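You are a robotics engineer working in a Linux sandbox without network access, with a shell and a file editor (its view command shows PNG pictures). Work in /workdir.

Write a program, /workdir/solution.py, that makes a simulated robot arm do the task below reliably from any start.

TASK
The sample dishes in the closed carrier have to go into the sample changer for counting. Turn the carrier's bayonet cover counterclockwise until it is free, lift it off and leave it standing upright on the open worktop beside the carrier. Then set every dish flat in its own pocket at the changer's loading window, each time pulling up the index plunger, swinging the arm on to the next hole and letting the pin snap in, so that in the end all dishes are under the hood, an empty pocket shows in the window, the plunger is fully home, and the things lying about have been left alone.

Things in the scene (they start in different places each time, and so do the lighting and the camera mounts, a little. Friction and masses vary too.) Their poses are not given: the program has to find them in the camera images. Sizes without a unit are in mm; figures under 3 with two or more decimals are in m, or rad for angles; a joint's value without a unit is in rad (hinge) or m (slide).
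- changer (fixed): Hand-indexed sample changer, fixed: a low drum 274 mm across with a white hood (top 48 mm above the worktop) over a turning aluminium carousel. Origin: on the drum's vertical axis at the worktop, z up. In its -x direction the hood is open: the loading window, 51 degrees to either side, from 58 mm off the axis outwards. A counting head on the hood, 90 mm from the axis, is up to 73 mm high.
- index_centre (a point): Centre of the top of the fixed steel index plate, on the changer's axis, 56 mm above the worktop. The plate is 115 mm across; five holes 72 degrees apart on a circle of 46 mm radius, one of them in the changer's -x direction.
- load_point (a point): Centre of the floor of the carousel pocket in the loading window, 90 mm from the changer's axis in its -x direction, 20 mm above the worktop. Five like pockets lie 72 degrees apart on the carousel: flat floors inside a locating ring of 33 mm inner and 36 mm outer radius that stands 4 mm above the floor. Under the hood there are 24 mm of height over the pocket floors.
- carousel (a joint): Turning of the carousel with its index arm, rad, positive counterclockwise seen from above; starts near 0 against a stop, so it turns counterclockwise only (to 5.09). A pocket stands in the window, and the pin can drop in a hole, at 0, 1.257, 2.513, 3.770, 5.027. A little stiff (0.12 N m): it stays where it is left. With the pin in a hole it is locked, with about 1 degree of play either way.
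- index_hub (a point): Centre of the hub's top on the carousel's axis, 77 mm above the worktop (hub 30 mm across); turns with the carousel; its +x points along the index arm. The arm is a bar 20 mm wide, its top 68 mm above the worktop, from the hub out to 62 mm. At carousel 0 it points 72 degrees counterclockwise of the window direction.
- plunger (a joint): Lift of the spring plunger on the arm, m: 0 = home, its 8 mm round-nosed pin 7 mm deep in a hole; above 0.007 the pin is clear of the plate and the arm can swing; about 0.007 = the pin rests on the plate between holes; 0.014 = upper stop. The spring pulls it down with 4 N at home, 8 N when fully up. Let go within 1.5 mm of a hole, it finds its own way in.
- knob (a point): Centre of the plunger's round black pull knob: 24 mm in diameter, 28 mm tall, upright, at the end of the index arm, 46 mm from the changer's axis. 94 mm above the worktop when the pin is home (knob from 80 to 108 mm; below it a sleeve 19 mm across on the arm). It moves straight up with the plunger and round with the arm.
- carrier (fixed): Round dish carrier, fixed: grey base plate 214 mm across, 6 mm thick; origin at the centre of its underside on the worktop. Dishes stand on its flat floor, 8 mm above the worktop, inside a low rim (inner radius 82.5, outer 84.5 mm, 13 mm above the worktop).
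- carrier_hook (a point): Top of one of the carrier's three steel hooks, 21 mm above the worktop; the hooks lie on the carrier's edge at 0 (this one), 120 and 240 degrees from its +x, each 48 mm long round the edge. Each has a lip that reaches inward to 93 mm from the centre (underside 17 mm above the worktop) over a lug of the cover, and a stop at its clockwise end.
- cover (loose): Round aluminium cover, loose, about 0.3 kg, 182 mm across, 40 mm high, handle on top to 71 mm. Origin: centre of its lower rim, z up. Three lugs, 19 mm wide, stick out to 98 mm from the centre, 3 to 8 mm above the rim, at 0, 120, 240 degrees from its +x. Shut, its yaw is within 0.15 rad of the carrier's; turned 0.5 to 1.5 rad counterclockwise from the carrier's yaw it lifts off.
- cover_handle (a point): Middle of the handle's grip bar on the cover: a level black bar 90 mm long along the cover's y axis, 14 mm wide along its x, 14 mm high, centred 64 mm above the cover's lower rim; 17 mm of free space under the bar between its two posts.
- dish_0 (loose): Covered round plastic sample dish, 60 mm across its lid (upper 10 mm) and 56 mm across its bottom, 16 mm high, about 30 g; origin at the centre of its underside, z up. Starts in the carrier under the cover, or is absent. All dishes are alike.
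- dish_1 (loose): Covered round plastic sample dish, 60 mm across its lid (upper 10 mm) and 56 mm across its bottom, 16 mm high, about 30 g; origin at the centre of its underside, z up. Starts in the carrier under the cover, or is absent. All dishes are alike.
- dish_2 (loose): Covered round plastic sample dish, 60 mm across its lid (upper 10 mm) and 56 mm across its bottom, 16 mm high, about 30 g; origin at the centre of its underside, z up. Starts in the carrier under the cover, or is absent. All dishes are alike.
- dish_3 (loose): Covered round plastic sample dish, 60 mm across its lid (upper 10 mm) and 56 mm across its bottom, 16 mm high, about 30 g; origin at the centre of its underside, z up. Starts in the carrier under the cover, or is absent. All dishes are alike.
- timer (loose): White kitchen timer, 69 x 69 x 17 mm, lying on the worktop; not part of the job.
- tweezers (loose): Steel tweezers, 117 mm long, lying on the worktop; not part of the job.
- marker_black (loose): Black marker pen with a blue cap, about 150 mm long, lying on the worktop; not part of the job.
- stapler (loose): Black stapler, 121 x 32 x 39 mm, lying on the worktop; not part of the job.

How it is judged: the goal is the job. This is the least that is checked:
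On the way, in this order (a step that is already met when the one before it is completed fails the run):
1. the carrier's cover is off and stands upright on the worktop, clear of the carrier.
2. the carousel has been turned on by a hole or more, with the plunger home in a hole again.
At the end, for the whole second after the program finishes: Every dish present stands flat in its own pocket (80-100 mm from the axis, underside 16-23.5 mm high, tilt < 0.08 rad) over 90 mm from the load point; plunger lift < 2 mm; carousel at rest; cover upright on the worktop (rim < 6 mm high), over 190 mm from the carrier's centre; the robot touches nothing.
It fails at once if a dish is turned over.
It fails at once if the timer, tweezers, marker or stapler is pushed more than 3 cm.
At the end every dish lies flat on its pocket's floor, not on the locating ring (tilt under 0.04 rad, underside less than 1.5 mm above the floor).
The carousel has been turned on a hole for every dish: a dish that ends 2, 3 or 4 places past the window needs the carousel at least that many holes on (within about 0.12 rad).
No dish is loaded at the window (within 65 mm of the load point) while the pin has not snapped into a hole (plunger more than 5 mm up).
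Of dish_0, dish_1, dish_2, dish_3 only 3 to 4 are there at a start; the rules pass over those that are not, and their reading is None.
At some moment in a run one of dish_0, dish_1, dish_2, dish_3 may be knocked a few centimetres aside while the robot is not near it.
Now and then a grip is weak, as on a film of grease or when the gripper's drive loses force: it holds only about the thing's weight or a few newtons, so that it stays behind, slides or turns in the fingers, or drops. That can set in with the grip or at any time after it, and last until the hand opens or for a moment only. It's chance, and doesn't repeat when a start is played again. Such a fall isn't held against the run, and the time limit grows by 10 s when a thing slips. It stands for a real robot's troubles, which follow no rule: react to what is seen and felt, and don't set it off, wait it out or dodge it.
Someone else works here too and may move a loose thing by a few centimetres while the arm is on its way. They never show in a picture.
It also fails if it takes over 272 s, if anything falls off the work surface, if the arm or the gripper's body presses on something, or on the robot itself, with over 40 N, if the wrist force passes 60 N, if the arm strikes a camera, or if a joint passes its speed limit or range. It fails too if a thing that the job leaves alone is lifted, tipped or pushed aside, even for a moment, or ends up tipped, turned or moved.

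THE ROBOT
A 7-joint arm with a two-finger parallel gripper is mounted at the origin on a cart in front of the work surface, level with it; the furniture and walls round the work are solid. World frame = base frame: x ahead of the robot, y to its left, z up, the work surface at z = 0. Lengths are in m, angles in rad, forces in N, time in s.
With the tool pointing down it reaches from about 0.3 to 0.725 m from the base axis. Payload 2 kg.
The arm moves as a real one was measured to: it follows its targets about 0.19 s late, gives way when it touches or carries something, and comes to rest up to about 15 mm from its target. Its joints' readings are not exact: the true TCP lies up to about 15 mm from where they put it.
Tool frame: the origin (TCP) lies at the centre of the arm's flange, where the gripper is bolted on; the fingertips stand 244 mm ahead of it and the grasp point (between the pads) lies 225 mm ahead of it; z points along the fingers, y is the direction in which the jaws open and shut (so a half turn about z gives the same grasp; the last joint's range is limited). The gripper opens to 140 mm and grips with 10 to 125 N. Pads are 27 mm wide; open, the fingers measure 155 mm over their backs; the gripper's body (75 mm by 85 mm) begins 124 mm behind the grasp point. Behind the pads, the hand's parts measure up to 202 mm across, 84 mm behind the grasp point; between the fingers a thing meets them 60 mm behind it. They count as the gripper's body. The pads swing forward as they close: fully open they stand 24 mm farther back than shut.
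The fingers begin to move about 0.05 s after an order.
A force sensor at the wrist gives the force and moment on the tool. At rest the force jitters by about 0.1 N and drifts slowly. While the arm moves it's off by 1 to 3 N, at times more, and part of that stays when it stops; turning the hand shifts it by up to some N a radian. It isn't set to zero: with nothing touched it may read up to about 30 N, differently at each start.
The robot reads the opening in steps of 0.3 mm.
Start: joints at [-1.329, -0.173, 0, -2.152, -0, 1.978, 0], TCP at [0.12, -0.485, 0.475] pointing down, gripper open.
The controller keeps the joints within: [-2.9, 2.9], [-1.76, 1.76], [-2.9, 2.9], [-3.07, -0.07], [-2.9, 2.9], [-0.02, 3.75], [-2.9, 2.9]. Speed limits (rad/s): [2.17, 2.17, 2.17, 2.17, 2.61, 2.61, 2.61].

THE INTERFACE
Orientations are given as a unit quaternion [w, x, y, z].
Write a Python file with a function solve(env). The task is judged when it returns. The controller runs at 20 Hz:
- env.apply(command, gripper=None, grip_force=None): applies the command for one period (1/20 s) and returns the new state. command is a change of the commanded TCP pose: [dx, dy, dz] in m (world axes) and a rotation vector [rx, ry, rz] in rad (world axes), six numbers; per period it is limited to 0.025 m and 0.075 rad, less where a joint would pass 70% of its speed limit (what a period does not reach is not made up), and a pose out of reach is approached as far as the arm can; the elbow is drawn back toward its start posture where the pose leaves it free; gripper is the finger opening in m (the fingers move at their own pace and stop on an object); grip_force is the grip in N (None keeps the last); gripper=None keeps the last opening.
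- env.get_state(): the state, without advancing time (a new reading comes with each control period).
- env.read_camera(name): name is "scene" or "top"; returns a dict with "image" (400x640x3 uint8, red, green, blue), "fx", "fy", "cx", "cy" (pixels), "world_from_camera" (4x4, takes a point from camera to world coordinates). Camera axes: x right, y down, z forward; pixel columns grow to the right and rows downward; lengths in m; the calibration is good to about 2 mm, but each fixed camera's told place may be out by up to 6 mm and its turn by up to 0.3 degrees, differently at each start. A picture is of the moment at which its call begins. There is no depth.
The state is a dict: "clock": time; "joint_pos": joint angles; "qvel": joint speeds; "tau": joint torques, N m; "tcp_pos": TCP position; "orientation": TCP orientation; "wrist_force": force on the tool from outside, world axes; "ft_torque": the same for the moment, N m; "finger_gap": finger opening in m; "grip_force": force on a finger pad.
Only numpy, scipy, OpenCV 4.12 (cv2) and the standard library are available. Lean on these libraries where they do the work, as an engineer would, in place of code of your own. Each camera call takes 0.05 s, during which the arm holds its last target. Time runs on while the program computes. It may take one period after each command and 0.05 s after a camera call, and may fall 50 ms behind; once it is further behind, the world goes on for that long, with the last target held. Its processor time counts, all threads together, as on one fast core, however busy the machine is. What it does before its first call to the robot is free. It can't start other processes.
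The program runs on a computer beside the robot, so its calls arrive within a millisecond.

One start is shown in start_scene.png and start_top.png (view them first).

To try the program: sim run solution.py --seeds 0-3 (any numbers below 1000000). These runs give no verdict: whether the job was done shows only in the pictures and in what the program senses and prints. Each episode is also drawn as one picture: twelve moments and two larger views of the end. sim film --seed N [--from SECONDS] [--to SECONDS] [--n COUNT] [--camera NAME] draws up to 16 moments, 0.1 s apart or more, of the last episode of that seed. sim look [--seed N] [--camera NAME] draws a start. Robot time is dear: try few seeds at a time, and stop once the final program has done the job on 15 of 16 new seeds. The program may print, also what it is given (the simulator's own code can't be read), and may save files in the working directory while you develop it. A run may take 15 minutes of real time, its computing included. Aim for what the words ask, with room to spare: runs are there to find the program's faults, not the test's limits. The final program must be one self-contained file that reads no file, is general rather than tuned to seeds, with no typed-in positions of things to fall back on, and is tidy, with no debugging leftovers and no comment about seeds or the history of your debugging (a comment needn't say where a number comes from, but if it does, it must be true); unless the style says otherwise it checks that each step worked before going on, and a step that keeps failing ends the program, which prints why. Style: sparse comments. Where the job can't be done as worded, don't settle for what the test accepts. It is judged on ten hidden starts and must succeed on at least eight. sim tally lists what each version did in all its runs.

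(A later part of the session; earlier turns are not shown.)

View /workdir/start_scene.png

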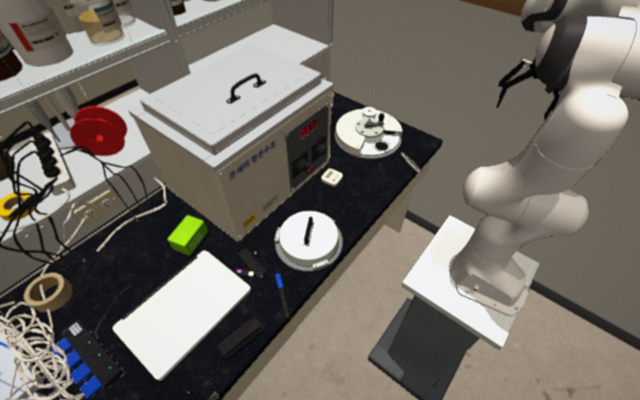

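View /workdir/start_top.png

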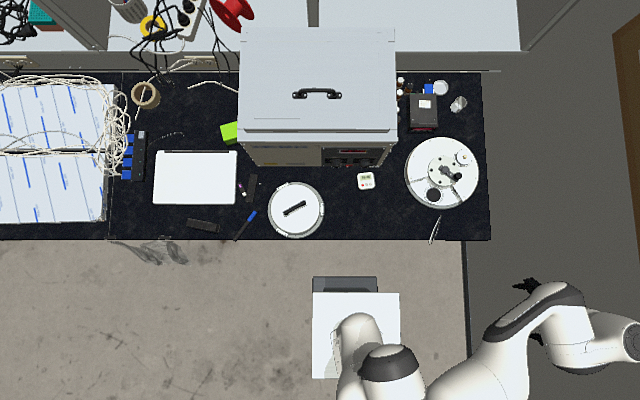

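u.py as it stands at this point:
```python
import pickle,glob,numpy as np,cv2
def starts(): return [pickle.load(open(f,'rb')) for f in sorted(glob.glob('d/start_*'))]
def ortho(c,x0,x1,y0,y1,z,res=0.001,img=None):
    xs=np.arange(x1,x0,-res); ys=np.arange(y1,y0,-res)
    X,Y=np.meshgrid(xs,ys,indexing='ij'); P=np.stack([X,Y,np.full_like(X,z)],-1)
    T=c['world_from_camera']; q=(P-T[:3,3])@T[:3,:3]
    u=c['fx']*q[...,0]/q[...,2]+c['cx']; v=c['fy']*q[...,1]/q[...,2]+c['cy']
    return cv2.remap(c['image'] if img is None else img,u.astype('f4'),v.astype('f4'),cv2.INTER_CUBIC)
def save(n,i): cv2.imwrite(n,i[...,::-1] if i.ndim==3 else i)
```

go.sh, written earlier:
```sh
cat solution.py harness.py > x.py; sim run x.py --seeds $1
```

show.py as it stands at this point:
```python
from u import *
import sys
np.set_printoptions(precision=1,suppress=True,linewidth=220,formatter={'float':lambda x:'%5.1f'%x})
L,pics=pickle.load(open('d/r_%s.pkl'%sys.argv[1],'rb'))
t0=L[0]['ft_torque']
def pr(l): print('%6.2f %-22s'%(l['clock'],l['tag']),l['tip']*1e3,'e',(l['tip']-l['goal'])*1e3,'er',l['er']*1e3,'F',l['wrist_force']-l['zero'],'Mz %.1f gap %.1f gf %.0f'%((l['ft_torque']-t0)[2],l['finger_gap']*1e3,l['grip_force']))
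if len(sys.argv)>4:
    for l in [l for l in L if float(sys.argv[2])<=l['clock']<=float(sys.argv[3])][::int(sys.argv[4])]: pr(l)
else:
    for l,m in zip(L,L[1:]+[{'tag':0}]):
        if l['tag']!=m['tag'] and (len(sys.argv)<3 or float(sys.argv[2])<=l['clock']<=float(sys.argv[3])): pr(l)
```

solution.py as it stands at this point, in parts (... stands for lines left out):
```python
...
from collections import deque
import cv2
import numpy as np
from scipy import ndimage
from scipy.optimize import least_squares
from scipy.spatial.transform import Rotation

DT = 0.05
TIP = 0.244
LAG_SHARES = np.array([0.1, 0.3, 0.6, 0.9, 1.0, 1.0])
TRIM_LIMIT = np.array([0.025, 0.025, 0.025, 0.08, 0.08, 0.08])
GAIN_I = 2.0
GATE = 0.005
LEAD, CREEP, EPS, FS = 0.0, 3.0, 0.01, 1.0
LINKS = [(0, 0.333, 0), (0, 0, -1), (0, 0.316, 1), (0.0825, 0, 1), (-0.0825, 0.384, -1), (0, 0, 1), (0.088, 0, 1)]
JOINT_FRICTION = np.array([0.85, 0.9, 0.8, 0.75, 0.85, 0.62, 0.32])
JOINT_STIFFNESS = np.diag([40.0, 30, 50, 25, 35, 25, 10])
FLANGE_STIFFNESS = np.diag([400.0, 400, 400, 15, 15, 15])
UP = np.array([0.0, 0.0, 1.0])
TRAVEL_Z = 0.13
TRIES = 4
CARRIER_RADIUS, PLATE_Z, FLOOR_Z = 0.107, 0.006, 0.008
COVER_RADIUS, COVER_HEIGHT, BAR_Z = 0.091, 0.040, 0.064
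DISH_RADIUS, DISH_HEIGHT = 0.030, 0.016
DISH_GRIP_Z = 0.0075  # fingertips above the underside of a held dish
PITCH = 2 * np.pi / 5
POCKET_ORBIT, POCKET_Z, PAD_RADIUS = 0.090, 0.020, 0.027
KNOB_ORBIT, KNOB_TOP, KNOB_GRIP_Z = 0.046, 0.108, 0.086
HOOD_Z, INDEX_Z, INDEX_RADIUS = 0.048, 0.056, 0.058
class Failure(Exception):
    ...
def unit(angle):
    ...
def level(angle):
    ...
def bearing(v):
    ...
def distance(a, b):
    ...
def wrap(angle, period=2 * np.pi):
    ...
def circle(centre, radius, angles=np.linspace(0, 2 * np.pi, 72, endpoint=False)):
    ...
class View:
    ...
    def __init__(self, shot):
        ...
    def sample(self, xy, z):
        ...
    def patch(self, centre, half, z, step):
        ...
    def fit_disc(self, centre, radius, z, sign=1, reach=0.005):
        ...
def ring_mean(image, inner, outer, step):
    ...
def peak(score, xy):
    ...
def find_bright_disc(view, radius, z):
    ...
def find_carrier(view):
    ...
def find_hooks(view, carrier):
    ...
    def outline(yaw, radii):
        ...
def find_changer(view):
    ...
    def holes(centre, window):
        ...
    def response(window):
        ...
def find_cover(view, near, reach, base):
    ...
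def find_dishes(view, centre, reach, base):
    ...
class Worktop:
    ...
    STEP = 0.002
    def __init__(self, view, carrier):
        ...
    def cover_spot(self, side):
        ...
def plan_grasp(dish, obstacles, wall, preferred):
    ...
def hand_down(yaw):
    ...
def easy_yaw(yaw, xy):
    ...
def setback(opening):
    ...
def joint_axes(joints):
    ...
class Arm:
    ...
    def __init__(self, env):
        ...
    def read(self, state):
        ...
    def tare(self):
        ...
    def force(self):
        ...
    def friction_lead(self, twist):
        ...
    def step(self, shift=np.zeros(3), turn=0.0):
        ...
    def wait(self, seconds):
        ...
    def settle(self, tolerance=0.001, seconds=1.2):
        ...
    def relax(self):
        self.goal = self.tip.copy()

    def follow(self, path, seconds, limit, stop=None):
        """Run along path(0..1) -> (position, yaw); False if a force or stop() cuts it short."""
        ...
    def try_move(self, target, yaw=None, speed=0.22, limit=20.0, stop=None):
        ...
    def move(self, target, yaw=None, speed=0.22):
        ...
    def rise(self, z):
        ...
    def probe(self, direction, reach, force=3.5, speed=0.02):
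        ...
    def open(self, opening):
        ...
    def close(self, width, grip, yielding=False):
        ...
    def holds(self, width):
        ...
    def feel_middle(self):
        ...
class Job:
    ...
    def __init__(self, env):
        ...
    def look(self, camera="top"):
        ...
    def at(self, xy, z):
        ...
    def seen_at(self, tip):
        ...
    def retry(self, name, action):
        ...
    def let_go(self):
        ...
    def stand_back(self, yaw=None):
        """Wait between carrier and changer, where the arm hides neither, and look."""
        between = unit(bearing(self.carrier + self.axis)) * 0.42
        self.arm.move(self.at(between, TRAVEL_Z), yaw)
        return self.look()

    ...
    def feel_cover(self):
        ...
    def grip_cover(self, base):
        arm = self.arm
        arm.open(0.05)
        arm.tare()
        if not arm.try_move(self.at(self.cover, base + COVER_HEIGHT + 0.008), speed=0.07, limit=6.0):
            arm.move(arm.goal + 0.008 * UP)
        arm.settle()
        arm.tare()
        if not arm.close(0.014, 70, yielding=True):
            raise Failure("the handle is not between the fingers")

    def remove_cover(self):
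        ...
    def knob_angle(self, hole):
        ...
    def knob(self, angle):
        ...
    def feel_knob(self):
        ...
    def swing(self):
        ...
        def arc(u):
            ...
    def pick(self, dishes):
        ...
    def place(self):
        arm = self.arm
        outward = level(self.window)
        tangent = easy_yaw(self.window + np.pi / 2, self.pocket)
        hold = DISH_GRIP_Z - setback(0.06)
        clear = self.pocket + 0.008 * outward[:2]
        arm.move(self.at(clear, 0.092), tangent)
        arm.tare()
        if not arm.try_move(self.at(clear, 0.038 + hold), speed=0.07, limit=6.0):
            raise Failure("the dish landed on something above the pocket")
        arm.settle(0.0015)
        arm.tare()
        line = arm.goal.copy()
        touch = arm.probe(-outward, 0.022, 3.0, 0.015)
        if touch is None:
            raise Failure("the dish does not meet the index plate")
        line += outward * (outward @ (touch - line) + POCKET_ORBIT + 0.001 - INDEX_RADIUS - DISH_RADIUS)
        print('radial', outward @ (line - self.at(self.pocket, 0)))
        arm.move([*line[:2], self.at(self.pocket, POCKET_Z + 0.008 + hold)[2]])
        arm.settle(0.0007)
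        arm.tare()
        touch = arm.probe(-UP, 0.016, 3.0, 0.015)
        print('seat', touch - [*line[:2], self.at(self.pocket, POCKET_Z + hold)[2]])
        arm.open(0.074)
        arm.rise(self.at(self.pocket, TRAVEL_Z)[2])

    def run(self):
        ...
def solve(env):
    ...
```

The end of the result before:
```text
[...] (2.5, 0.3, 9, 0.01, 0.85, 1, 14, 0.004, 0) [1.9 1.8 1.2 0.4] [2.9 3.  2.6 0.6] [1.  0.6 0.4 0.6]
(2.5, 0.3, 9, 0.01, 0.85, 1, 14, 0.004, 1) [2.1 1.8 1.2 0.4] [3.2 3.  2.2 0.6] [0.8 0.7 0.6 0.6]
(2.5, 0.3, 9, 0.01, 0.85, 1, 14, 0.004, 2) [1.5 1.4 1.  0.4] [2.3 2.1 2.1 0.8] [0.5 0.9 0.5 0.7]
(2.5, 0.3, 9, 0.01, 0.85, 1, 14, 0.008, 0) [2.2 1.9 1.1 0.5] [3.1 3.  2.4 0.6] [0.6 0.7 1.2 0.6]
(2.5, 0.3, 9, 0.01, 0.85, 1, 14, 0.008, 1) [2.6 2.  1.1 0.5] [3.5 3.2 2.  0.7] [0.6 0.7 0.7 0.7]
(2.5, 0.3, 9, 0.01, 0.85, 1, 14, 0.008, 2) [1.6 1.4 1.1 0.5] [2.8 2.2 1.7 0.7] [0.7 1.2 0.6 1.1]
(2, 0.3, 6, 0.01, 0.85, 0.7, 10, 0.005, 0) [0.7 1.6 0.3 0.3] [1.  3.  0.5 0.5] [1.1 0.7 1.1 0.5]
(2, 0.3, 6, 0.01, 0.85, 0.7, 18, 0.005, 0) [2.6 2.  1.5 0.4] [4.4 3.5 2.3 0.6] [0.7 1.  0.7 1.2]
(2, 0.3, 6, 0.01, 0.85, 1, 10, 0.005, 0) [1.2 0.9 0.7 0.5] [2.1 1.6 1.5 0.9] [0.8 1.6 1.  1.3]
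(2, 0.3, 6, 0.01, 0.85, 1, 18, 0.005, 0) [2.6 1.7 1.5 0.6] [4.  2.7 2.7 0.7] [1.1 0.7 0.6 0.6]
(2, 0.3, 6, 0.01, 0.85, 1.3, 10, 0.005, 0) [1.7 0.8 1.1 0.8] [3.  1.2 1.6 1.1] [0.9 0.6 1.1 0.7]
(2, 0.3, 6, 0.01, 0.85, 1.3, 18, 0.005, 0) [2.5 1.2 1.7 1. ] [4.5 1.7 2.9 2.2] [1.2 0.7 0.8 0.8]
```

```bash
cd /workdir; python3 - <<'E'
s=open('solution.py').read()
s=s.replace("0.0, 3.0, 0.01, 1.0","0.3, 6.0, 0.01, 0.85").replace("[0.1, 0.3, 0.6, 0.9, 1.0, 1.0]","[0.1, 0.3, 0.5, 0.8, 1.0, 1.0, 1.0]")
s=s.replace("""        self.goal = self.tip.copy()

""","""        self.goal = self.tip.copy()
        self.recent.extend(np.zeros((len(LAG_SHARES), 4)))

""")
open('solution.py','w').write(s)
E
sh go.sh 0; python3 show.py 8151 | head -120
```

```text
seed 0: ran (55.32 s, 0.17 s of it while the program computed)
  peaks (forces smoothed over 0.04 s; joint_speed as a share of its limit): {'wrist_N': 11.89, 'joint_speed': 0.6}
  printed:
    {'carrier': (array([0.46895733, 0.24455906, 0.046     ]), array([0.47251059, 0.24259271, 0.04904811])), 'changer': (array([ 0.54224552, -0.32446195,  0.108     ]), array([ 0.54158326, -0.33231467,  0.11067515]))} [array([ 0.00355326, -0.00196635,  0.00304811]), array([-0.00066226, -0.00785272,  0.00267515])]
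    Stopped: the dish does not meet the index plate
    log 8151
seed 0 drawn, picture: /workdir/pics/film_15_0.png
1 run
  2.72 stand_back:482/move    [413.9 -30.2 131.5] e [ -5.4  -5.8   1.5] er [ -1.1  -1.0  -5.3] F [  0.5   1.8  -1.3] Mz -0.0 gap 140.0 gf 0
  4.42 feel_cover:494/move    [466.7 236.6 130.0] e [ -2.3  -7.9  -0.0] er [ -6.2   5.3   7.4] F [ -2.5  -0.4   1.2] Mz -0.0 gap 79.9 gf 0
  5.37 feel_cover:496/try_move [468.8 243.0  66.6] e [ -0.2  -1.5   4.6] er [ -0.9  -5.9  -1.4] F [  0.7  -1.3  -0.2] Mz -0.0 gap 79.9 gf 0
  6.62 feel_cover:497/probe   [469.6 244.4  42.7] e [  0.6  -0.2   5.7] er [  1.4   1.6  -2.8] F [ -1.6  -2.1   7.1] Mz -0.0 gap 79.9 gf 3
  7.02 feel_cover:501/move    [471.8 244.6  47.5] e [  2.2   0.2 -11.6] er [ -0.2   3.6   4.2] F [  2.3   0.7  -7.5] Mz -0.0 gap 79.9 gf 0
  8.12 feel_cover:503/close   [471.3 245.0  59.0] e [  1.7   0.6  -0.0] er [  0.7   0.6   1.0] F [ -0.4  -0.2   2.7] Mz -0.0 gap 12.0 gf 40
 10.22 feel_cover:505/feel_middle [471.3 245.1  59.5] e [  0.7   0.3  -0.6] er [  3.2  -4.0  -0.7] F [  0.2   0.0  -0.2] Mz -0.0 gap 12.0 gf 40
 10.77 feel_cover:506/open    [470.3 244.9  60.4] e [ -0.3   0.0   0.3] er [  2.3  -2.1  -1.0] F [  0.0   0.2   0.8] Mz -0.0 gap 129.6 gf 0
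 12.72 feel_cover:507/move    [470.0 245.4  49.8] e [ -0.6   0.5   0.7] er [  0.1  -0.8  40.0] F [ -3.0  -3.5  -0.9] Mz -0.2 gap 129.9 gf 0
 12.82 feel_cover:508/settle  [469.9 245.4  49.5] e [ -0.7   0.5   0.5] er [ -0.0  -0.5  10.9] F [ -2.6  -3.4  -0.9] Mz -0.2 gap 129.9 gf 0
 13.67 feel_cover:510/close   [472.3 242.8  50.7] e [  1.7  -2.1   1.6] er [  1.3   3.1  -4.8] F [ -1.6  -0.8   4.6] Mz -0.3 gap 88.2 gf 44
 14.97 feel_cover:512/feel_middle [472.3 242.9  50.8] e [ -0.2   0.3  -0.0] er [  0.4   2.7   1.8] F [ -1.4  -0.4   3.7] Mz -0.3 gap 88.2 gf 44
 15.17 feel_cover:514/open    [471.4 242.3  48.8] e [ -1.1  -0.3  -2.0] er [ -0.5  -2.0   1.0] F [ -0.7   0.1   0.4] Mz -0.2 gap 119.4 gf 0
 17.12 feel_cover:515/move    [472.9 242.3  52.3] e [  0.4  -0.3  -0.7] er [  0.7   0.9 -39.6] F [  3.5   3.7   0.8] Mz -0.1 gap 120.1 gf 0
 17.47 grip_cover:519/open    [473.0 242.1  52.5] e [  0.5  -0.5  -0.5] er [  0.3   0.9   2.3] F [  3.6   2.7  -0.4] Mz -0.0 gap 50.6 gf 0
 17.77 grip_cover:521/try_move [471.9 241.6  54.1] e [  0.2  -0.4  -2.9] er [  1.2  -1.5   2.6] F [ -0.7   0.5  -0.3] Mz -0.0 gap 49.9 gf 0
 18.22 grip_cover:523/settle  [472.1 241.8  56.9] e [  0.4  -0.2  -0.1] er [  0.1   0.2   2.6] F [ -0.1   0.2   0.1] Mz -0.0 gap 49.9 gf 0
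 19.02 grip_cover:525/close   [472.4 242.6  57.5] e [  0.6   0.6   0.5] er [ -0.6   1.2   1.7] F [  0.2  -0.1  -1.3] Mz -0.0 gap 10.7 gf 71
 21.22 remove_cover:532/follow [472.7 243.7  57.8] e [  0.1   1.1   0.7] er [ -0.7   0.9 -18.7] F [ -1.6  -2.7   1.0] Mz -0.2 gap 10.7 gf 71
 21.52 remove_cover:534/wait  [472.7 243.7  57.7] e [  0.1   1.1   0.7] er [ -0.7   0.9 -18.7] F [ -2.1  -2.6   1.2] Mz -0.3 gap 10.7 gf 71
 22.27 remove_cover:538/try_move [471.5 242.1  76.7] e [ -1.0  -0.5 -10.3] er [  4.5  -7.3 -17.5] F [ -0.4   1.2  -2.6] Mz -0.2 gap 10.7 gf 71
 23.77 remove_cover:540/move  [435.1  33.0  84.2] e [ -1.4   6.4  -2.8] er [  4.5 -17.0 -10.8] F [ -0.3  -0.2   0.0] Mz -0.2 gap 10.7 gf 71
 24.62 remove_cover:541/settle [435.7  27.0  86.2] e [ -0.8   0.4  -0.8] er [  4.0  -4.6 -10.6] F [  0.1   0.5  -0.7] Mz -0.1 gap 10.7 gf 71
 25.22 remove_cover:543/try_move [435.1  26.6  65.6] e [ -1.4   0.0   8.5] er [  0.3   2.9  -7.2] F [  0.2  -1.4   0.2] Mz -0.1 gap 10.7 gf 71
 25.97 remove_cover:544/probe [437.5  27.0  51.3] e [  1.0   0.4   9.3] er [ -0.1   5.3  -4.7] F [ -1.2  -0.1   6.6] Mz -0.2 gap 10.7 gf 72
 26.22 remove_cover:545/open  [439.1  26.8  51.3] e [  1.6  -0.2  -0.0] er [ -0.1   7.7  -3.1] F [ -0.5  -0.4   1.8] Mz -0.1 gap 49.9 gf 0
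 27.12 remove_cover:546/rise  [441.0  27.6 124.3] e [  3.5   0.6  -5.7] er [ -3.0   7.1  -3.8] F [  1.8   0.5   0.8] Mz -0.1 gap 49.9 gf 0
 29.07 feel_knob:563/move     [541.3 -317.7 135.6] e [ -4.5   8.7   2.6] er [  0.7   6.8 -50.7] F [  2.9   0.2   0.6] Mz -0.0 gap 74.9 gf 0
 29.77 feel_knob:565/try_move [545.5 -325.9 100.8] e [ -0.3   0.6   9.7] er [ -3.0  -0.1 -12.0] F [ -1.3   1.9  -0.9] Mz -0.0 gap 74.9 gf 0
 30.07 feel_knob:568/move     [545.9 -325.2  91.5] e [  0.1   1.3   0.4] er [ -6.9   0.1  -9.2] F [  0.6  -1.1   0.2] Mz -0.0 gap 74.9 gf 0
 30.17 feel_knob:569/settle   [546.4 -325.4  91.8] e [  0.6   1.0   0.8] er [ -6.2   1.5  -7.2] F [  0.8  -1.1   0.3] Mz -0.0 gap 74.9 gf 0
 31.12 feel_knob:572/close    [541.1 -328.7  91.9] e [ -4.7  -2.3   0.9] er [ -0.6  -4.5  -1.1] F [ -2.5  -1.2   0.8] Mz -0.1 gap 21.8 gf 30
 32.67 feel_knob:573/feel_middle [541.7 -328.4  91.9] e [  0.8   0.0  -0.0] er [ -0.8 -13.6   3.3] F [ -7.8  -2.5   2.5] Mz -0.0 gap 21.8 gf 30
 32.92 feel_knob:574/open     [543.4 -327.5  90.9] e [  2.5   1.0  -1.0] er [ -1.3  -3.0   0.3] F [ -0.6   0.1  -0.3] Mz -0.0 gap 60.0 gf 0
 34.87 feel_knob:568/move     [541.3 -328.2  92.3] e [  0.4   0.3   0.4] er [ -0.7   0.7  40.2] F [ -3.5  -1.3   0.0] Mz -0.2 gap 60.0 gf 0
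 34.97 feel_knob:569/settle   [541.6 -327.6  92.3] e [  0.7   0.8   0.4] er [ -1.0   0.8  12.0] F [ -3.2  -2.8  -0.5] Mz -0.2 gap 60.0 gf 0
 35.77 feel_knob:572/close    [541.5 -332.0  92.5] e [  0.6  -3.5   0.5] er [  6.1   5.4  -3.6] F [ -0.2  -0.1   1.4] Mz -0.2 gap 21.8 gf 30
 37.52 feel_knob:573/feel_middle [541.3 -331.8  92.5] e [ -0.3   0.5   0.1] er [  5.3   4.6   5.1] F [  0.2  -0.0   0.4] Mz -0.2 gap 21.8 gf 30
 37.77 feel_knob:574/open     [541.5 -332.2  91.3] e [ -0.1   0.1  -1.2] er [  0.3  -0.1   2.1] F [ -0.4  -0.3   0.5] Mz -0.2 gap 60.0 gf 0
 38.32 feel_knob:580/move     [542.7 -333.3 112.1] e [  1.1  -0.9 -11.0] er [ -0.8  -2.4   1.7] F [  0.9   1.3   1.1] Mz -0.2 gap 60.0 gf 0
 38.62 feel_knob:581/open     [542.8 -332.6 123.9] e [  1.2  -0.3   0.9] er [  2.5   2.9   1.1] F [  0.0   0.8  -0.4] Mz -0.2 gap 1.3 gf 0
 39.52 feel_knob:583/probe    [540.3 -332.7 110.7] e [ -1.2  -0.4   5.6] er [ -0.6  -3.6   1.4] F [ -1.7   0.2   4.0] Mz -0.2 gap -0.0 gf 2
 39.97 feel_knob:587/rise     [542.0 -333.7 120.0] e [  1.7  -1.0 -12.6] er [  0.9   2.1  -0.3] F [  1.4  -0.4  -4.2] Mz -0.2 gap -0.0 gf 0
 41.82 stand_back:482/move    [424.5 -34.5 131.9] e [  4.4  -6.1  -1.0] er [ -3.0  -6.1  -7.9] F [ -0.4   0.4   0.1] Mz -0.2 gap -0.0 gf 0
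 43.72 pick:628/move          [486.4 286.0 103.1] e [ -2.6  -6.9   0.0] er [-10.2   5.9  32.4] F [  1.3  -2.8   0.0] Mz -0.2 gap 81.8 gf 0
 44.52 pick:629/move          [488.9 292.5  45.8] e [ -0.1  -0.5   6.7] er [ -4.5  -1.7  -1.4] F [  1.5   0.3  -0.0] Mz -0.2 gap 81.8 gf 0
 45.72 pick:630/settle        [490.5 293.8  38.8] e [  1.5   0.8  -0.3] er [ -1.5   3.4   2.1] F [  0.7  -0.2   0.4] Mz -0.2 gap 81.8 gf 0
 46.72 pick:633/try_move      [488.5 292.2  18.9] e [ -0.5  -0.7   3.6] er [  1.9  -1.4   1.0] F [ -0.8  -0.0  -0.1] Mz -0.2 gap 81.8 gf 0
 47.07 pick:635/settle        [488.9 292.6  16.1] e [ -0.1  -0.3   0.8] er [  1.6  -0.6   0.9] F [ -0.2  -0.0   0.2] Mz -0.2 gap 81.8 gf 0
 47.72 pick:636/close         [489.3 293.1  16.3] e [  0.3   0.1   0.9] er [ -0.4   0.2   0.3] F [ -0.5  -0.1   4.1] Mz -0.2 gap 57.5 gf 21
 48.62 pick:638/move          [491.1 294.0  86.9] e [  2.1   1.0  -8.2] er [ -2.6   6.4   0.6] F [  0.7  -1.7  -3.4] Mz -0.2 gap 57.5 gf 20
 51.17 place:646/move         [515.5 -233.3  93.8] e [ -2.9   6.5  -1.0] er [  3.0   3.3 -41.0] F [  1.0   6.6  -0.7] Mz -0.1 gap 57.5 gf 20
 51.87 place:648/try_move     [515.9 -238.8  52.5] e [ -2.6   1.0   7.5] er [  0.0  -4.0  -1.8] F [ -1.0   0.2  -1.2] Mz -0.0 gap 57.5 gf 20
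 52.42 place:650/settle       [518.1 -239.1  44.1] e [ -0.3   0.7  -0.9] er [ -3.2   0.4  -0.8] F [ -0.3  -0.2  -0.0] Mz -0.1 gap 57.5 gf 20
 53.87 place:653/probe        [528.7 -250.7  44.7] e [ -4.3   5.2  -0.4] er [ -4.9  -4.1  -1.5] F [ -2.3   2.3   0.7] Mz -0.0 gap 57.5 gf 20
```

```bash
cd /workdir; python3 show.py 8151 52.3 54 2; python3 show.py 8151 30.2 33 2;python3 show.py 8151 8.1 10.3 2; python3 show.py 8151 19 21.5 3; cat > pv.py <<'E'
from u import *
import sys
L,pics=pickle.load(open('d/r_%s.pkl'%sys.argv[1],'rb'))
idx=eval(sys.argv[2]) if len(sys.argv)>2 else range(len(pics))
o=[]
for i in idx:
    p=pics[i];im=ortho(p,0.3,0.75,-0.48,0.4,0.03,0.0014).copy();cv2.putText(im,'%d %.1f %s'%(i,p['clock'],p['tag'][:1]),(3,14),0,.5,(255,255,0),1);o.append(im)
while len(o)%3:o.append(o[0]*0)
save('a.png',np.vstack([np.hstack(o[i:i+3]) for i in range(0,len(o),3)]))
E
python3 pv.py 8151
```

View /workdir/a.png

```text
 52.32 place:650/settle       [517.8 -239.3  43.8] e [ -0.6   0.4  -1.3] er [ -2.0  -0.9  -0.9] F [ -0.2  -0.3  -0.3] Mz -0.1 gap 57.5 gf 20
 52.42 place:650/settle       [518.1 -239.1  44.1] e [ -0.3   0.7  -0.9] er [ -3.2   0.4  -0.8] F [ -0.3  -0.2  -0.0] Mz -0.1 gap 57.5 gf 20
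 52.52 place:653/probe        [518.2 -238.9  44.2] e [ -1.2   2.0  -0.9] er [ -3.8   0.7  -2.0] F [  0.3   0.3  -0.4] Mz -0.1 gap 57.5 gf 20
 52.62 place:653/probe        [518.6 -239.2  44.4] e [ -1.9   2.8  -0.7] er [ -3.4   1.1  -3.8] F [  0.2   0.4  -0.2] Mz -0.1 gap 57.5 gf 20
 52.72 place:653/probe        [519.4 -240.1  45.1] e [ -2.0   3.0   0.1] er [ -2.3   2.6  -4.2] F [  0.3   1.0  -0.5] Mz -0.0 gap 57.5 gf 20
 52.82 place:653/probe        [520.5 -241.4  46.1] e [ -1.9   2.8   1.0] er [ -1.1   4.7  -3.6] F [  0.7   0.3  -0.1] Mz -0.1 gap 57.5 gf 20
 52.92 place:653/probe        [521.7 -242.8  46.6] e [ -1.7   2.5   1.6] er [  0.1   6.4  -2.8] F [  0.2  -0.0   0.4] Mz -0.0 gap 57.5 gf 20
 53.02 place:653/probe        [523.0 -244.2  46.6] e [ -1.5   2.2   1.6] er [  1.0   7.3  -2.2] F [  0.3   0.6   0.1] Mz -0.0 gap 57.5 gf 20
 53.12 place:653/probe        [524.3 -245.6  46.1] e [ -1.2   2.0   1.0] er [  1.6   7.4  -1.8] F [ -0.0   0.7   0.6] Mz -0.0 gap 57.5 gf 20
 53.22 place:653/probe        [525.2 -246.6  45.4] e [ -1.2   2.0   0.4] er [  1.4   6.2  -1.5] F [  1.0   0.0   0.3] Mz -0.0 gap 57.5 gf 20
 53.32 place:653/probe        [526.1 -247.7  44.9] e [ -1.4   2.1  -0.1] er [  0.9   4.6  -1.4] F [  0.3   0.7   0.3] Mz -0.0 gap 57.5 gf 20
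 53.42 place:653/probe        [527.1 -248.8  44.8] e [ -1.4   2.1  -0.2] er [  0.6   3.6  -1.4] F [ -0.1   0.9   0.4] Mz -0.0 gap 57.5 gf 20
 53.52 place:653/probe        [528.1 -250.0  44.9] e [ -1.4   2.1  -0.1] er [  0.4   3.0  -1.4] F [  0.3   0.3   0.2] Mz -0.0 gap 57.5 gf 20
 53.62 place:653/probe        [528.4 -250.4  44.9] e [ -2.1   2.7  -0.1] er [ -1.4   0.8  -1.2] F [ -0.1   1.1   0.1] Mz -0.0 gap 57.5 gf 20
 53.72 place:653/probe        [528.5 -250.5  44.8] e [ -3.0   3.8  -0.2] er [ -3.1  -1.7  -1.3] F [ -0.8   1.7   0.2] Mz -0.0 gap 57.5 gf 20
 53.82 place:653/probe        [528.6 -250.6  44.8] e [ -3.9   4.8  -0.2] er [ -4.4  -3.6  -1.4] F [ -1.7   1.9   0.6] Mz -0.1 gap 57.5 gf 20
 30.22 feel_knob:572/close    [546.5 -325.6  91.9] e [  0.7   0.9   0.9] er [ -5.6   1.7  -6.3] F [ -0.3  -0.1   0.0] Mz -0.0 gap 74.9 gf 0
 30.32 feel_knob:572/close    [546.5 -325.8  91.9] e [  0.7   0.6   0.8] er [ -4.4   1.3  -5.0] F [ -0.3   0.2  -0.2] Mz -0.0 gap 65.1 gf 0
 30.42 feel_knob:572/close    [546.5 -325.8  91.7] e [  0.7   0.6   0.6] er [ -3.6   0.8  -4.0] F [  0.0   0.2  -0.2] Mz -0.0 gap 55.3 gf 0
 30.52 feel_knob:572/close    [546.6 -325.7  91.6] e [  0.8   0.7   0.5] er [ -3.0   0.5  -3.3] F [  0.1   0.0  -0.1] Mz -0.0 gap 45.2 gf 0
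 30.62 feel_knob:572/close    [546.3 -326.2  91.5] e [  0.5   0.2   0.4] er [ -1.3  -0.6  -2.9] F [ -4.2   1.4   1.3] Mz -0.0 gap 35.1 gf 2
 30.72 feel_knob:572/close    [541.9 -328.7  91.7] e [ -3.9  -2.3   0.7] er [  2.0  -8.5  -0.6] F [ -5.2   1.4  -0.2] Mz -0.0 gap 25.3 gf 1
 30.82 feel_knob:572/close    [541.2 -328.6  91.9] e [ -4.6  -2.2   0.9] er [  0.3  -6.6   0.6] F [ -3.7  -1.5   2.5] Mz -0.0 gap 21.8 gf 30
 30.92 feel_knob:572/close    [541.1 -328.7  91.9] e [ -4.7  -2.3   0.9] er [ -2.2  -4.9   1.9] F [ -2.3  -0.8   1.0] Mz -0.0 gap 21.8 gf 30
 31.02 feel_knob:572/close    [541.1 -328.7  91.9] e [ -4.7  -2.3   0.9] er [ -2.2  -4.5   1.3] F [ -2.3  -0.6   0.9] Mz -0.0 gap 21.8 gf 30
 31.12 feel_knob:572/close    [541.1 -328.7  91.9] e [ -4.7  -2.3   0.9] er [ -0.6  -4.5  -1.1] F [ -2.5  -1.2   0.8] Mz -0.1 gap 21.8 gf 30
 31.22 feel_knob:573/feel_middle [541.0 -328.7  91.9] e [  2.1  -0.6   0.8] er [ -0.5  -3.2  -1.3] F [ -1.6  -0.9   1.6] Mz -0.1 gap 21.8 gf 30
 31.32 feel_knob:573/feel_middle [540.8 -328.8  91.9] e [  3.9  -0.1   0.8] er [ -0.4   1.5  -0.2] F [  0.4  -0.1   0.5] Mz -0.1 gap 21.8 gf 30
 31.42 feel_knob:573/feel_middle [540.7 -328.8  91.9] e [  5.7   0.3   0.8] er [  0.9   6.6   0.6] F [  1.4  -0.3   0.2] Mz -0.0 gap 21.8 gf 30
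 31.52 feel_knob:573/feel_middle [540.5 -328.7  91.8] e [  7.5   0.9   0.8] er [  2.1   9.0   0.0] F [  3.4  -1.2  -1.3] Mz -0.1 gap 21.8 gf 30
 31.62 feel_knob:573/feel_middle [540.4 -328.7  91.8] e [  9.3   1.4   0.8] er [  1.5   9.3  -0.2] F [  4.4  -1.0  -1.3] Mz -0.1 gap 21.8 gf 30
 31.72 feel_knob:573/feel_middle [540.2 -328.7  91.8] e [ 11.0   1.9   0.7] er [  0.2   9.8   0.4] F [  6.2  -0.7  -2.2] Mz -0.1 gap 21.8 gf 30
 31.82 feel_knob:573/feel_middle [540.1 -328.8  91.8] e [ -1.0  -0.3  -0.0] er [ -0.5  11.3   1.1] F [  7.2  -0.1  -1.6] Mz -0.1 gap 21.8 gf 30
 31.92 feel_knob:573/feel_middle [540.6 -328.6  91.9] e [ -2.5  -0.6   0.1] er [  0.7  11.9  -0.5] F [  2.5  -0.9  -1.2] Mz -0.1 gap 21.8 gf 30
 32.02 feel_knob:573/feel_middle [540.8 -328.6  91.9] e [ -4.2  -1.1   0.1] er [  5.9   8.5  -2.2] F [  1.0  -1.0  -0.4] Mz -0.1 gap 21.8 gf 30
 32.12 feel_knob:573/feel_middle [540.9 -328.6  91.9] e [ -6.1  -1.6   0.1] er [  7.8   5.7  -1.6] F [  0.4  -1.1  -0.8] Mz -0.1 gap 21.8 gf 30
 32.22 feel_knob:573/feel_middle [541.0 -328.5  91.9] e [ -7.9  -2.0   0.1] er [  5.5   3.2  -0.4] F [ -0.7  -2.1  -0.5] Mz -0.1 gap 21.8 gf 30
 32.32 feel_knob:573/feel_middle [541.1 -328.5  91.9] e [ -9.7  -2.5   0.1] er [  2.1   0.1   1.1] F [ -1.5  -1.9  -0.5] Mz -0.1 gap 21.8 gf 30
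 32.42 feel_knob:573/feel_middle [541.2 -328.5  91.9] e [-11.6  -2.9   0.1] er [ -0.8  -3.7   1.5] F [ -3.3  -1.9   0.1] Mz -0.1 gap 21.8 gf 30
 32.52 feel_knob:573/feel_middle [541.5 -328.3  91.9] e [-13.3  -3.3   0.1] er [ -0.8  -8.7   1.5] F [ -5.3  -2.9   0.2] Mz -0.1 gap 21.8 gf 30
 32.62 feel_knob:573/feel_middle [541.7 -328.3  91.9] e [  0.9   0.2   0.0] er [ -0.6 -12.8   2.6] F [ -7.5  -3.8   1.4] Mz -0.0 gap 21.8 gf 30
 32.72 feel_knob:574/open     [541.1 -328.6  91.9] e [  0.2  -0.2  -0.1] er [ -1.6 -13.5   4.1] F [ -2.1  -0.6   0.3] Mz -0.0 gap 21.8 gf 30
 32.82 feel_knob:574/open     [542.3 -328.2  91.2] e [  1.4   0.3  -0.7] er [ -2.1  -7.3   2.3] F [ -0.5  -0.3   0.3] Mz -0.0 gap 44.2 gf 0
 32.92 feel_knob:574/open     [543.4 -327.5  90.9] e [  2.5   1.0  -1.0] er [ -1.3  -3.0   0.3] F [ -0.6   0.1  -0.3] Mz -0.0 gap 60.0 gf 0
  8.12 feel_cover:503/close   [471.3 245.0  59.0] e [  1.7   0.6  -0.0] er [  0.7   0.6   1.0] F [ -0.4  -0.2   2.7] Mz -0.0 gap 12.0 gf 40
  8.22 feel_cover:505/feel_middle [471.3 245.0  59.1] e [  1.9   0.8   0.0] er [  0.6   0.6   0.9] F [ -0.2  -0.3   1.9] Mz -0.0 gap 12.0 gf 40
  8.32 feel_cover:505/feel_middle [471.3 245.0  59.1] e [  3.6   1.8   0.0] er [  0.5   0.6   0.8] F [  0.1  -0.0   1.1] Mz -0.1 gap 12.0 gf 40
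  8.42 feel_cover:505/feel_middle [471.2 245.0  59.1] e [  5.2   2.8   0.0] er [  0.2   0.3   0.6] F [  1.0   0.4   0.5] Mz -0.1 gap 12.0 gf 40
  8.52 feel_cover:505/feel_middle [470.7 244.8  59.0] e [  6.5   3.7  -0.0] er [ -0.1  -0.2  -0.0] F [  1.4   0.7  -0.0] Mz -0.0 gap 12.0 gf 40
  8.62 feel_cover:505/feel_middle [470.4 244.4  59.0] e [  7.8   4.3  -0.0] er [ -1.0   1.0  -0.1] F [  2.4   0.8  -0.6] Mz -0.1 gap 12.0 gf 40
  8.72 feel_cover:505/feel_middle [470.2 244.4  59.0] e [  9.4   5.4  -0.0] er [ -3.2   4.5   0.2] F [  3.5   1.6  -0.2] Mz -0.1 gap 12.0 gf 40
  8.82 feel_cover:505/feel_middle [469.9 244.2  59.4] e [ 10.7   6.2   0.4] er [ -5.3   8.2   0.4] F [  4.1   2.5  -1.2] Mz -0.1 gap 12.0 gf 40
  8.92 feel_cover:505/feel_middle [469.2 243.8  60.4] e [ 11.7   6.9   1.4] er [ -6.3  10.3   0.7] F [  5.5   3.1  -1.9] Mz -0.1 gap 12.0 gf 40
  9.02 feel_cover:505/feel_middle [469.1 243.8  60.6] e [ -1.8  -1.1   0.2] er [ -7.4  12.2   1.4] F [  7.1   4.0  -3.6] Mz -0.2 gap 12.0 gf 40
  9.12 feel_cover:505/feel_middle [469.8 244.1  60.6] e [ -2.8  -1.8   0.2] er [ -6.5  10.7   1.4] F [  2.2   0.5  -1.8] Mz -0.1 gap 12.0 gf 40
  9.22 feel_cover:505/feel_middle [470.2 244.2  60.2] e [ -4.1  -2.7  -0.3] er [ -3.7   5.0   1.7] F [  1.9   0.0  -1.8] Mz -0.1 gap 12.0 gf 40
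  9.32 feel_cover:505/feel_middle [470.6 244.5  59.6] e [ -5.4  -3.5  -0.9] er [ -0.9  -0.7   1.8] F [  1.7   0.1  -1.7] Mz -0.1 gap 12.0 gf 40
  9.42 feel_cover:505/feel_middle [470.9 244.7  59.5] e [ -6.8  -4.3  -1.0] er [  1.7  -5.6   1.6] F [  0.4  -0.6   0.1] Mz -0.1 gap 12.0 gf 40
  9.52 feel_cover:505/feel_middle [471.7 245.5  60.1] e [ -7.7  -4.6  -0.4] er [  2.8  -7.3   0.9] F [ -0.7  -1.0  -0.3] Mz -0.1 gap 12.0 gf 40
  9.62 feel_cover:505/feel_middle [471.9 245.7  60.0] e [ -9.2  -5.5  -0.4] er [  3.9  -8.8   0.6] F [ -3.4  -2.5   2.6] Mz -0.1 gap 12.0 gf 40
  9.72 feel_cover:505/feel_middle [472.0 245.8  60.0] e [-10.8  -6.4  -0.4] er [  4.3  -8.5   0.3] F [ -4.6  -3.2   2.6] Mz -0.1 gap 12.0 gf 40
  9.82 feel_cover:505/feel_middle [472.1 245.8  60.2] e [  1.6   1.0   0.1] er [  5.2  -9.5   0.1] F [ -5.0  -3.6   2.7] Mz -0.2 gap 12.0 gf 40
  9.92 feel_cover:505/feel_middle [471.6 245.5  60.1] e [  1.1   0.7  -0.0] er [  6.4 -11.3   0.1] F [ -0.1  -1.1   0.5] Mz -0.1 gap 12.0 gf 40
 10.02 feel_cover:505/feel_middle [471.5 245.3  59.9] e [  1.0   0.5  -0.2] er [  5.4  -9.1   0.2] F [ -0.2  -0.5   0.2] Mz -0.1 gap 12.0 gf 40
 10.12 feel_cover:505/feel_middle [471.4 245.2  59.7] e [  0.8   0.3  -0.4] er [  4.1  -6.2  -0.2] F [  0.6  -0.1  -0.1] Mz -0.0 gap 12.0 gf 40
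 10.22 feel_cover:505/feel_middle [471.3 245.1  59.5] e [  0.7   0.3  -0.6] er [  3.2  -4.0  -0.7] F [  0.2   0.0  -0.2] Mz -0.0 gap 12.0 gf 40
 19.02 grip_cover:525/close   [472.4 242.6  57.5] e [  0.6   0.6   0.5] er [ -0.6   1.2   1.7] F [  0.2  -0.1  -1.3] Mz -0.0 gap 10.7 gf 71
 19.17 remove_cover:532/follow [472.4 242.6  57.5] e [ -0.2   0.0   0.5] er [ -0.7   1.1  13.0] F [  0.5  -0.1  -1.0] Mz -0.1 gap 10.7 gf 71
 19.32 remove_cover:532/follow [472.3 242.6  57.5] e [ -0.2   0.0   0.4] er [ -0.9   1.0  42.9] F [  0.6  -0.2  -1.6] Mz -0.1 gap 10.7 gf 71
 19.47 remove_cover:532/follow [472.5 242.4  57.4] e [  0.0  -0.2   0.4] er [ -1.1   0.8  71.5] F [ -0.6  -0.3  -0.9] Mz -0.2 gap 10.7 gf 71
 19.62 remove_cover:532/follow [472.5 242.4  57.4] e [ -0.0  -0.2   0.3] er [ -1.5   0.3 108.7] F [  0.3   0.4  -0.6] Mz -0.9 gap 10.7 gf 72
 19.77 remove_cover:532/follow [472.5 242.3  57.4] e [ -0.0  -0.3   0.4] er [ -2.0  -0.1 151.1] F [ -0.4  -0.0   0.2] Mz -1.8 gap 10.7 gf 77
 19.92 remove_cover:532/follow [472.5 242.3  57.5] e [ -0.0  -0.3   0.4] er [ -2.6  -0.8 185.8] F [ -0.9  -0.2   0.6] Mz -2.6 gap 10.7 gf 91
 20.07 remove_cover:532/follow [472.5 242.3  57.6] e [ -0.0  -0.3   0.5] er [ -3.2  -1.6 209.7] F [ -1.1   0.4   0.1] Mz -3.3 gap 10.7 gf 106
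 20.22 remove_cover:532/follow [472.0 243.3  57.5] e [ -0.6   0.7   0.4] er [ -1.9  -1.0 133.5] F [ -2.6  -0.8   0.6] Mz -0.1 gap 10.7 gf 71
 20.37 remove_cover:532/follow [472.6 242.3  57.4] e [  0.1  -0.3   0.3] er [  1.6   0.1  92.0] F [ -3.8  -2.5   2.7] Mz -0.9 gap 10.7 gf 72
 20.52 remove_cover:532/follow [472.6 242.3  57.4] e [  0.1  -0.3   0.3] er [  0.8  -0.4 126.3] F [ -4.8  -2.0   3.8] Mz -2.0 gap 10.7 gf 80
 20.67 remove_cover:532/follow [472.6 242.3  57.4] e [  0.1  -0.3   0.4] er [  0.2  -0.6 147.0] F [ -5.0  -1.7   3.6] Mz -2.8 gap 10.7 gf 94
 20.82 remove_cover:532/follow [472.6 242.3  57.5] e [  0.1  -0.3   0.5] er [ -0.3  -0.8 145.1] F [ -6.7  -2.0   4.6] Mz -3.3 gap 10.7 gf 105
 20.97 remove_cover:532/follow [472.2 243.1  57.5] e [ -0.3   0.5   0.5] er [  0.4  -0.3  50.4] F [ -1.5  -2.3   1.2] Mz -0.2 gap 10.7 gf 71
 21.12 remove_cover:532/follow [472.6 243.8  57.7] e [  0.1   1.2   0.7] er [ -0.6   1.0 -15.4] F [ -1.4  -1.6   1.4] Mz -0.2 gap 10.7 gf 71
 21.27 remove_cover:534/wait  [472.7 243.7  57.7] e [  0.1   1.1   0.7] er [ -0.7   0.9 -18.7] F [ -2.0  -2.5   0.9] Mz -0.3 gap 10.7 gf 71
 21.42 remove_cover:534/wait  [472.7 243.7  57.7] e [  0.1   1.1   0.7] er [ -0.7   0.9 -18.7] F [ -2.2  -2.4   0.9] Mz -0.3 gap 10.7 gf 71
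```

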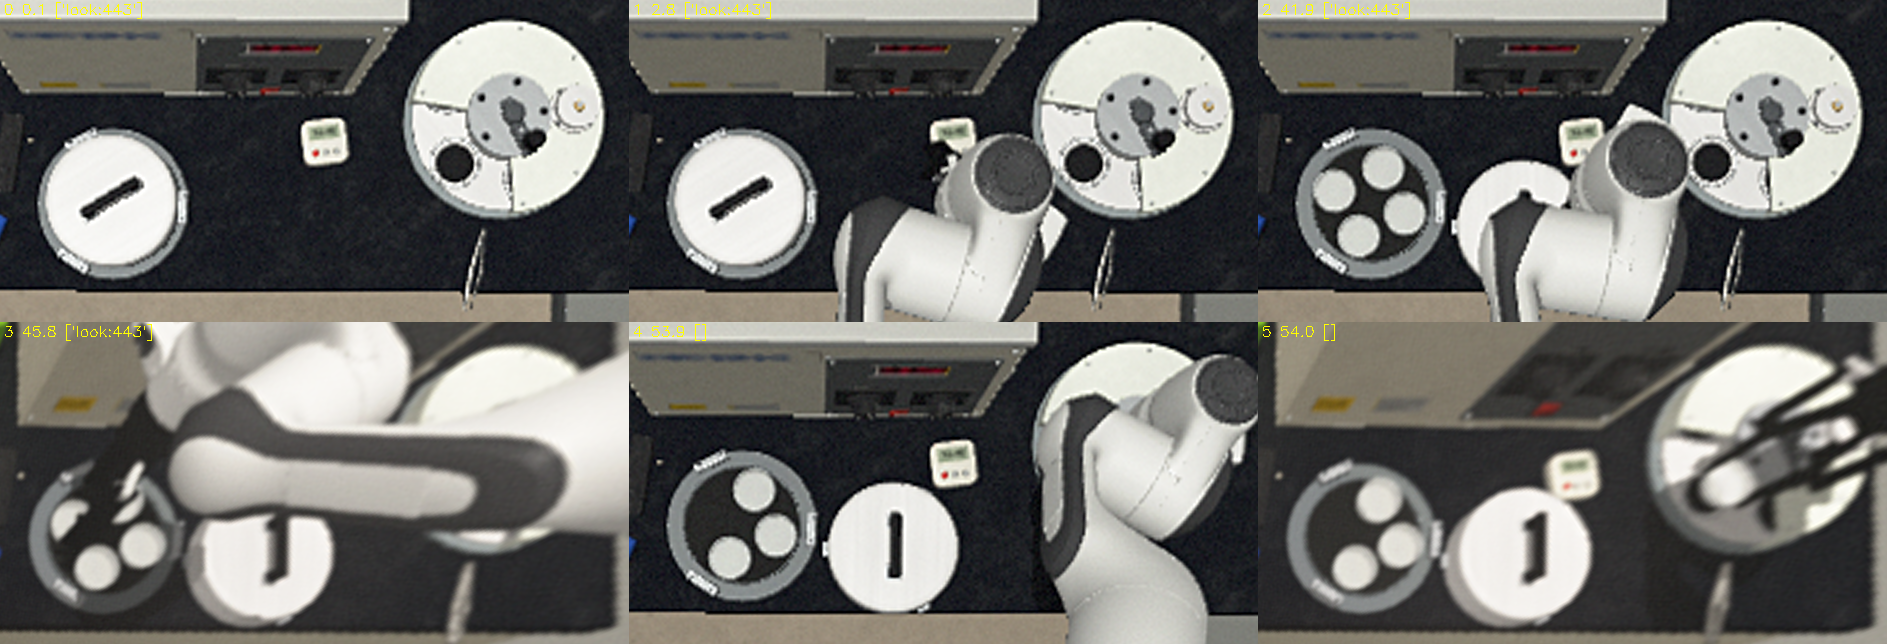

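```bash
cd /workdir; python3 - <<'E'
s=open('solution.py').read()
s=s.replace("arm.probe(-outward, 0.022, 3.0, 0.015)","arm.probe(-outward, 0.032, 2.5, 0.018)")
s=s.replace("between = unit(bearing(self.carrier + self.axis)) * 0.42","between = unit(bearing(0.57 * self.carrier + 0.43 * self.axis)) * 0.41")
s=s.replace("arm.close(0.014, 70,","arm.close(0.014, 110,")
open('solution.py','w').write(s)
E
sh go.sh 0-1
```

```text
seed 0: ran (161.83 s, 0.28 s of it while the program computed)
  peaks (forces smoothed over 0.04 s; joint_speed as a share of its limit): {'wrist_N': 11.88, 'joint_speed': 0.59}; upsets: ['dish_0 knocked at 57.7 s']
  printed:
    {'carrier': (array([0.46895733, 0.24455906, 0.046     ]), array([0.47266275, 0.24265355, 0.04904597])), 'changer': (array([ 0.54224552, -0.32446195,  0.108     ]), array([ 0.54151635, -0.33229841,  0.1106792 ]))} [array([ 0.00370542, -0.00190551,  0.00304597]), array([-0.00072917, -0.00783645,  0.0026792 ])]
    radial -0.00413580546893878
    seat [ 0.00145302 -0.00066696  0.00171434]
    radial -0.005397883942356575
    seat [ 0.00092987 -0.00035015  0.00205845]
    radial -0.004780878153348889
    seat [ 0.00091289 -0.00027003  0.00152446]
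    radial -0.004549591724642042
    seat [ 0.0007101  -0.00056875  0.00208633]
    log 8151
seed 1: ran (133.17 s, 0.23 s of it while the program computed)
  peaks (forces smoothed over 0.04 s; joint_speed as a share of its limit): {'wrist_N': 9.35, 'joint_speed': 0.69}; upsets: ['dish_2 knocked at 40.0 s']
  printed:
    {'carrier': (array([0.44567867, 0.21720025, 0.046     ]), array([0.45705214, 0.20752005, 0.04927501])), 'changer': (array([ 0.556994  , -0.28934937,  0.108     ]), array([ 0.56377222, -0.30702478,  0.11061173]))} [array([ 0.01137347, -0.0096802 ,  0.00327501]), array([ 0.00677822, -0.01767541,  0.00261173])]
    radial -0.005202401440164304
    seat [ 0.00113106 -0.00045201  0.00215885]
    radial -0.0038581348852168833
    seat [ 0.00132673 -0.00051294  0.00157023]
    radial -0.005463937879771973
    seat [ 0.00125765 -0.00049482  0.00208961]
    log 2753
seed 0 drawn, picture: /workdir/pics/film_17_0.png
seed 1 drawn, picture: /workdir/pics/film_17_1.png
2 run
```

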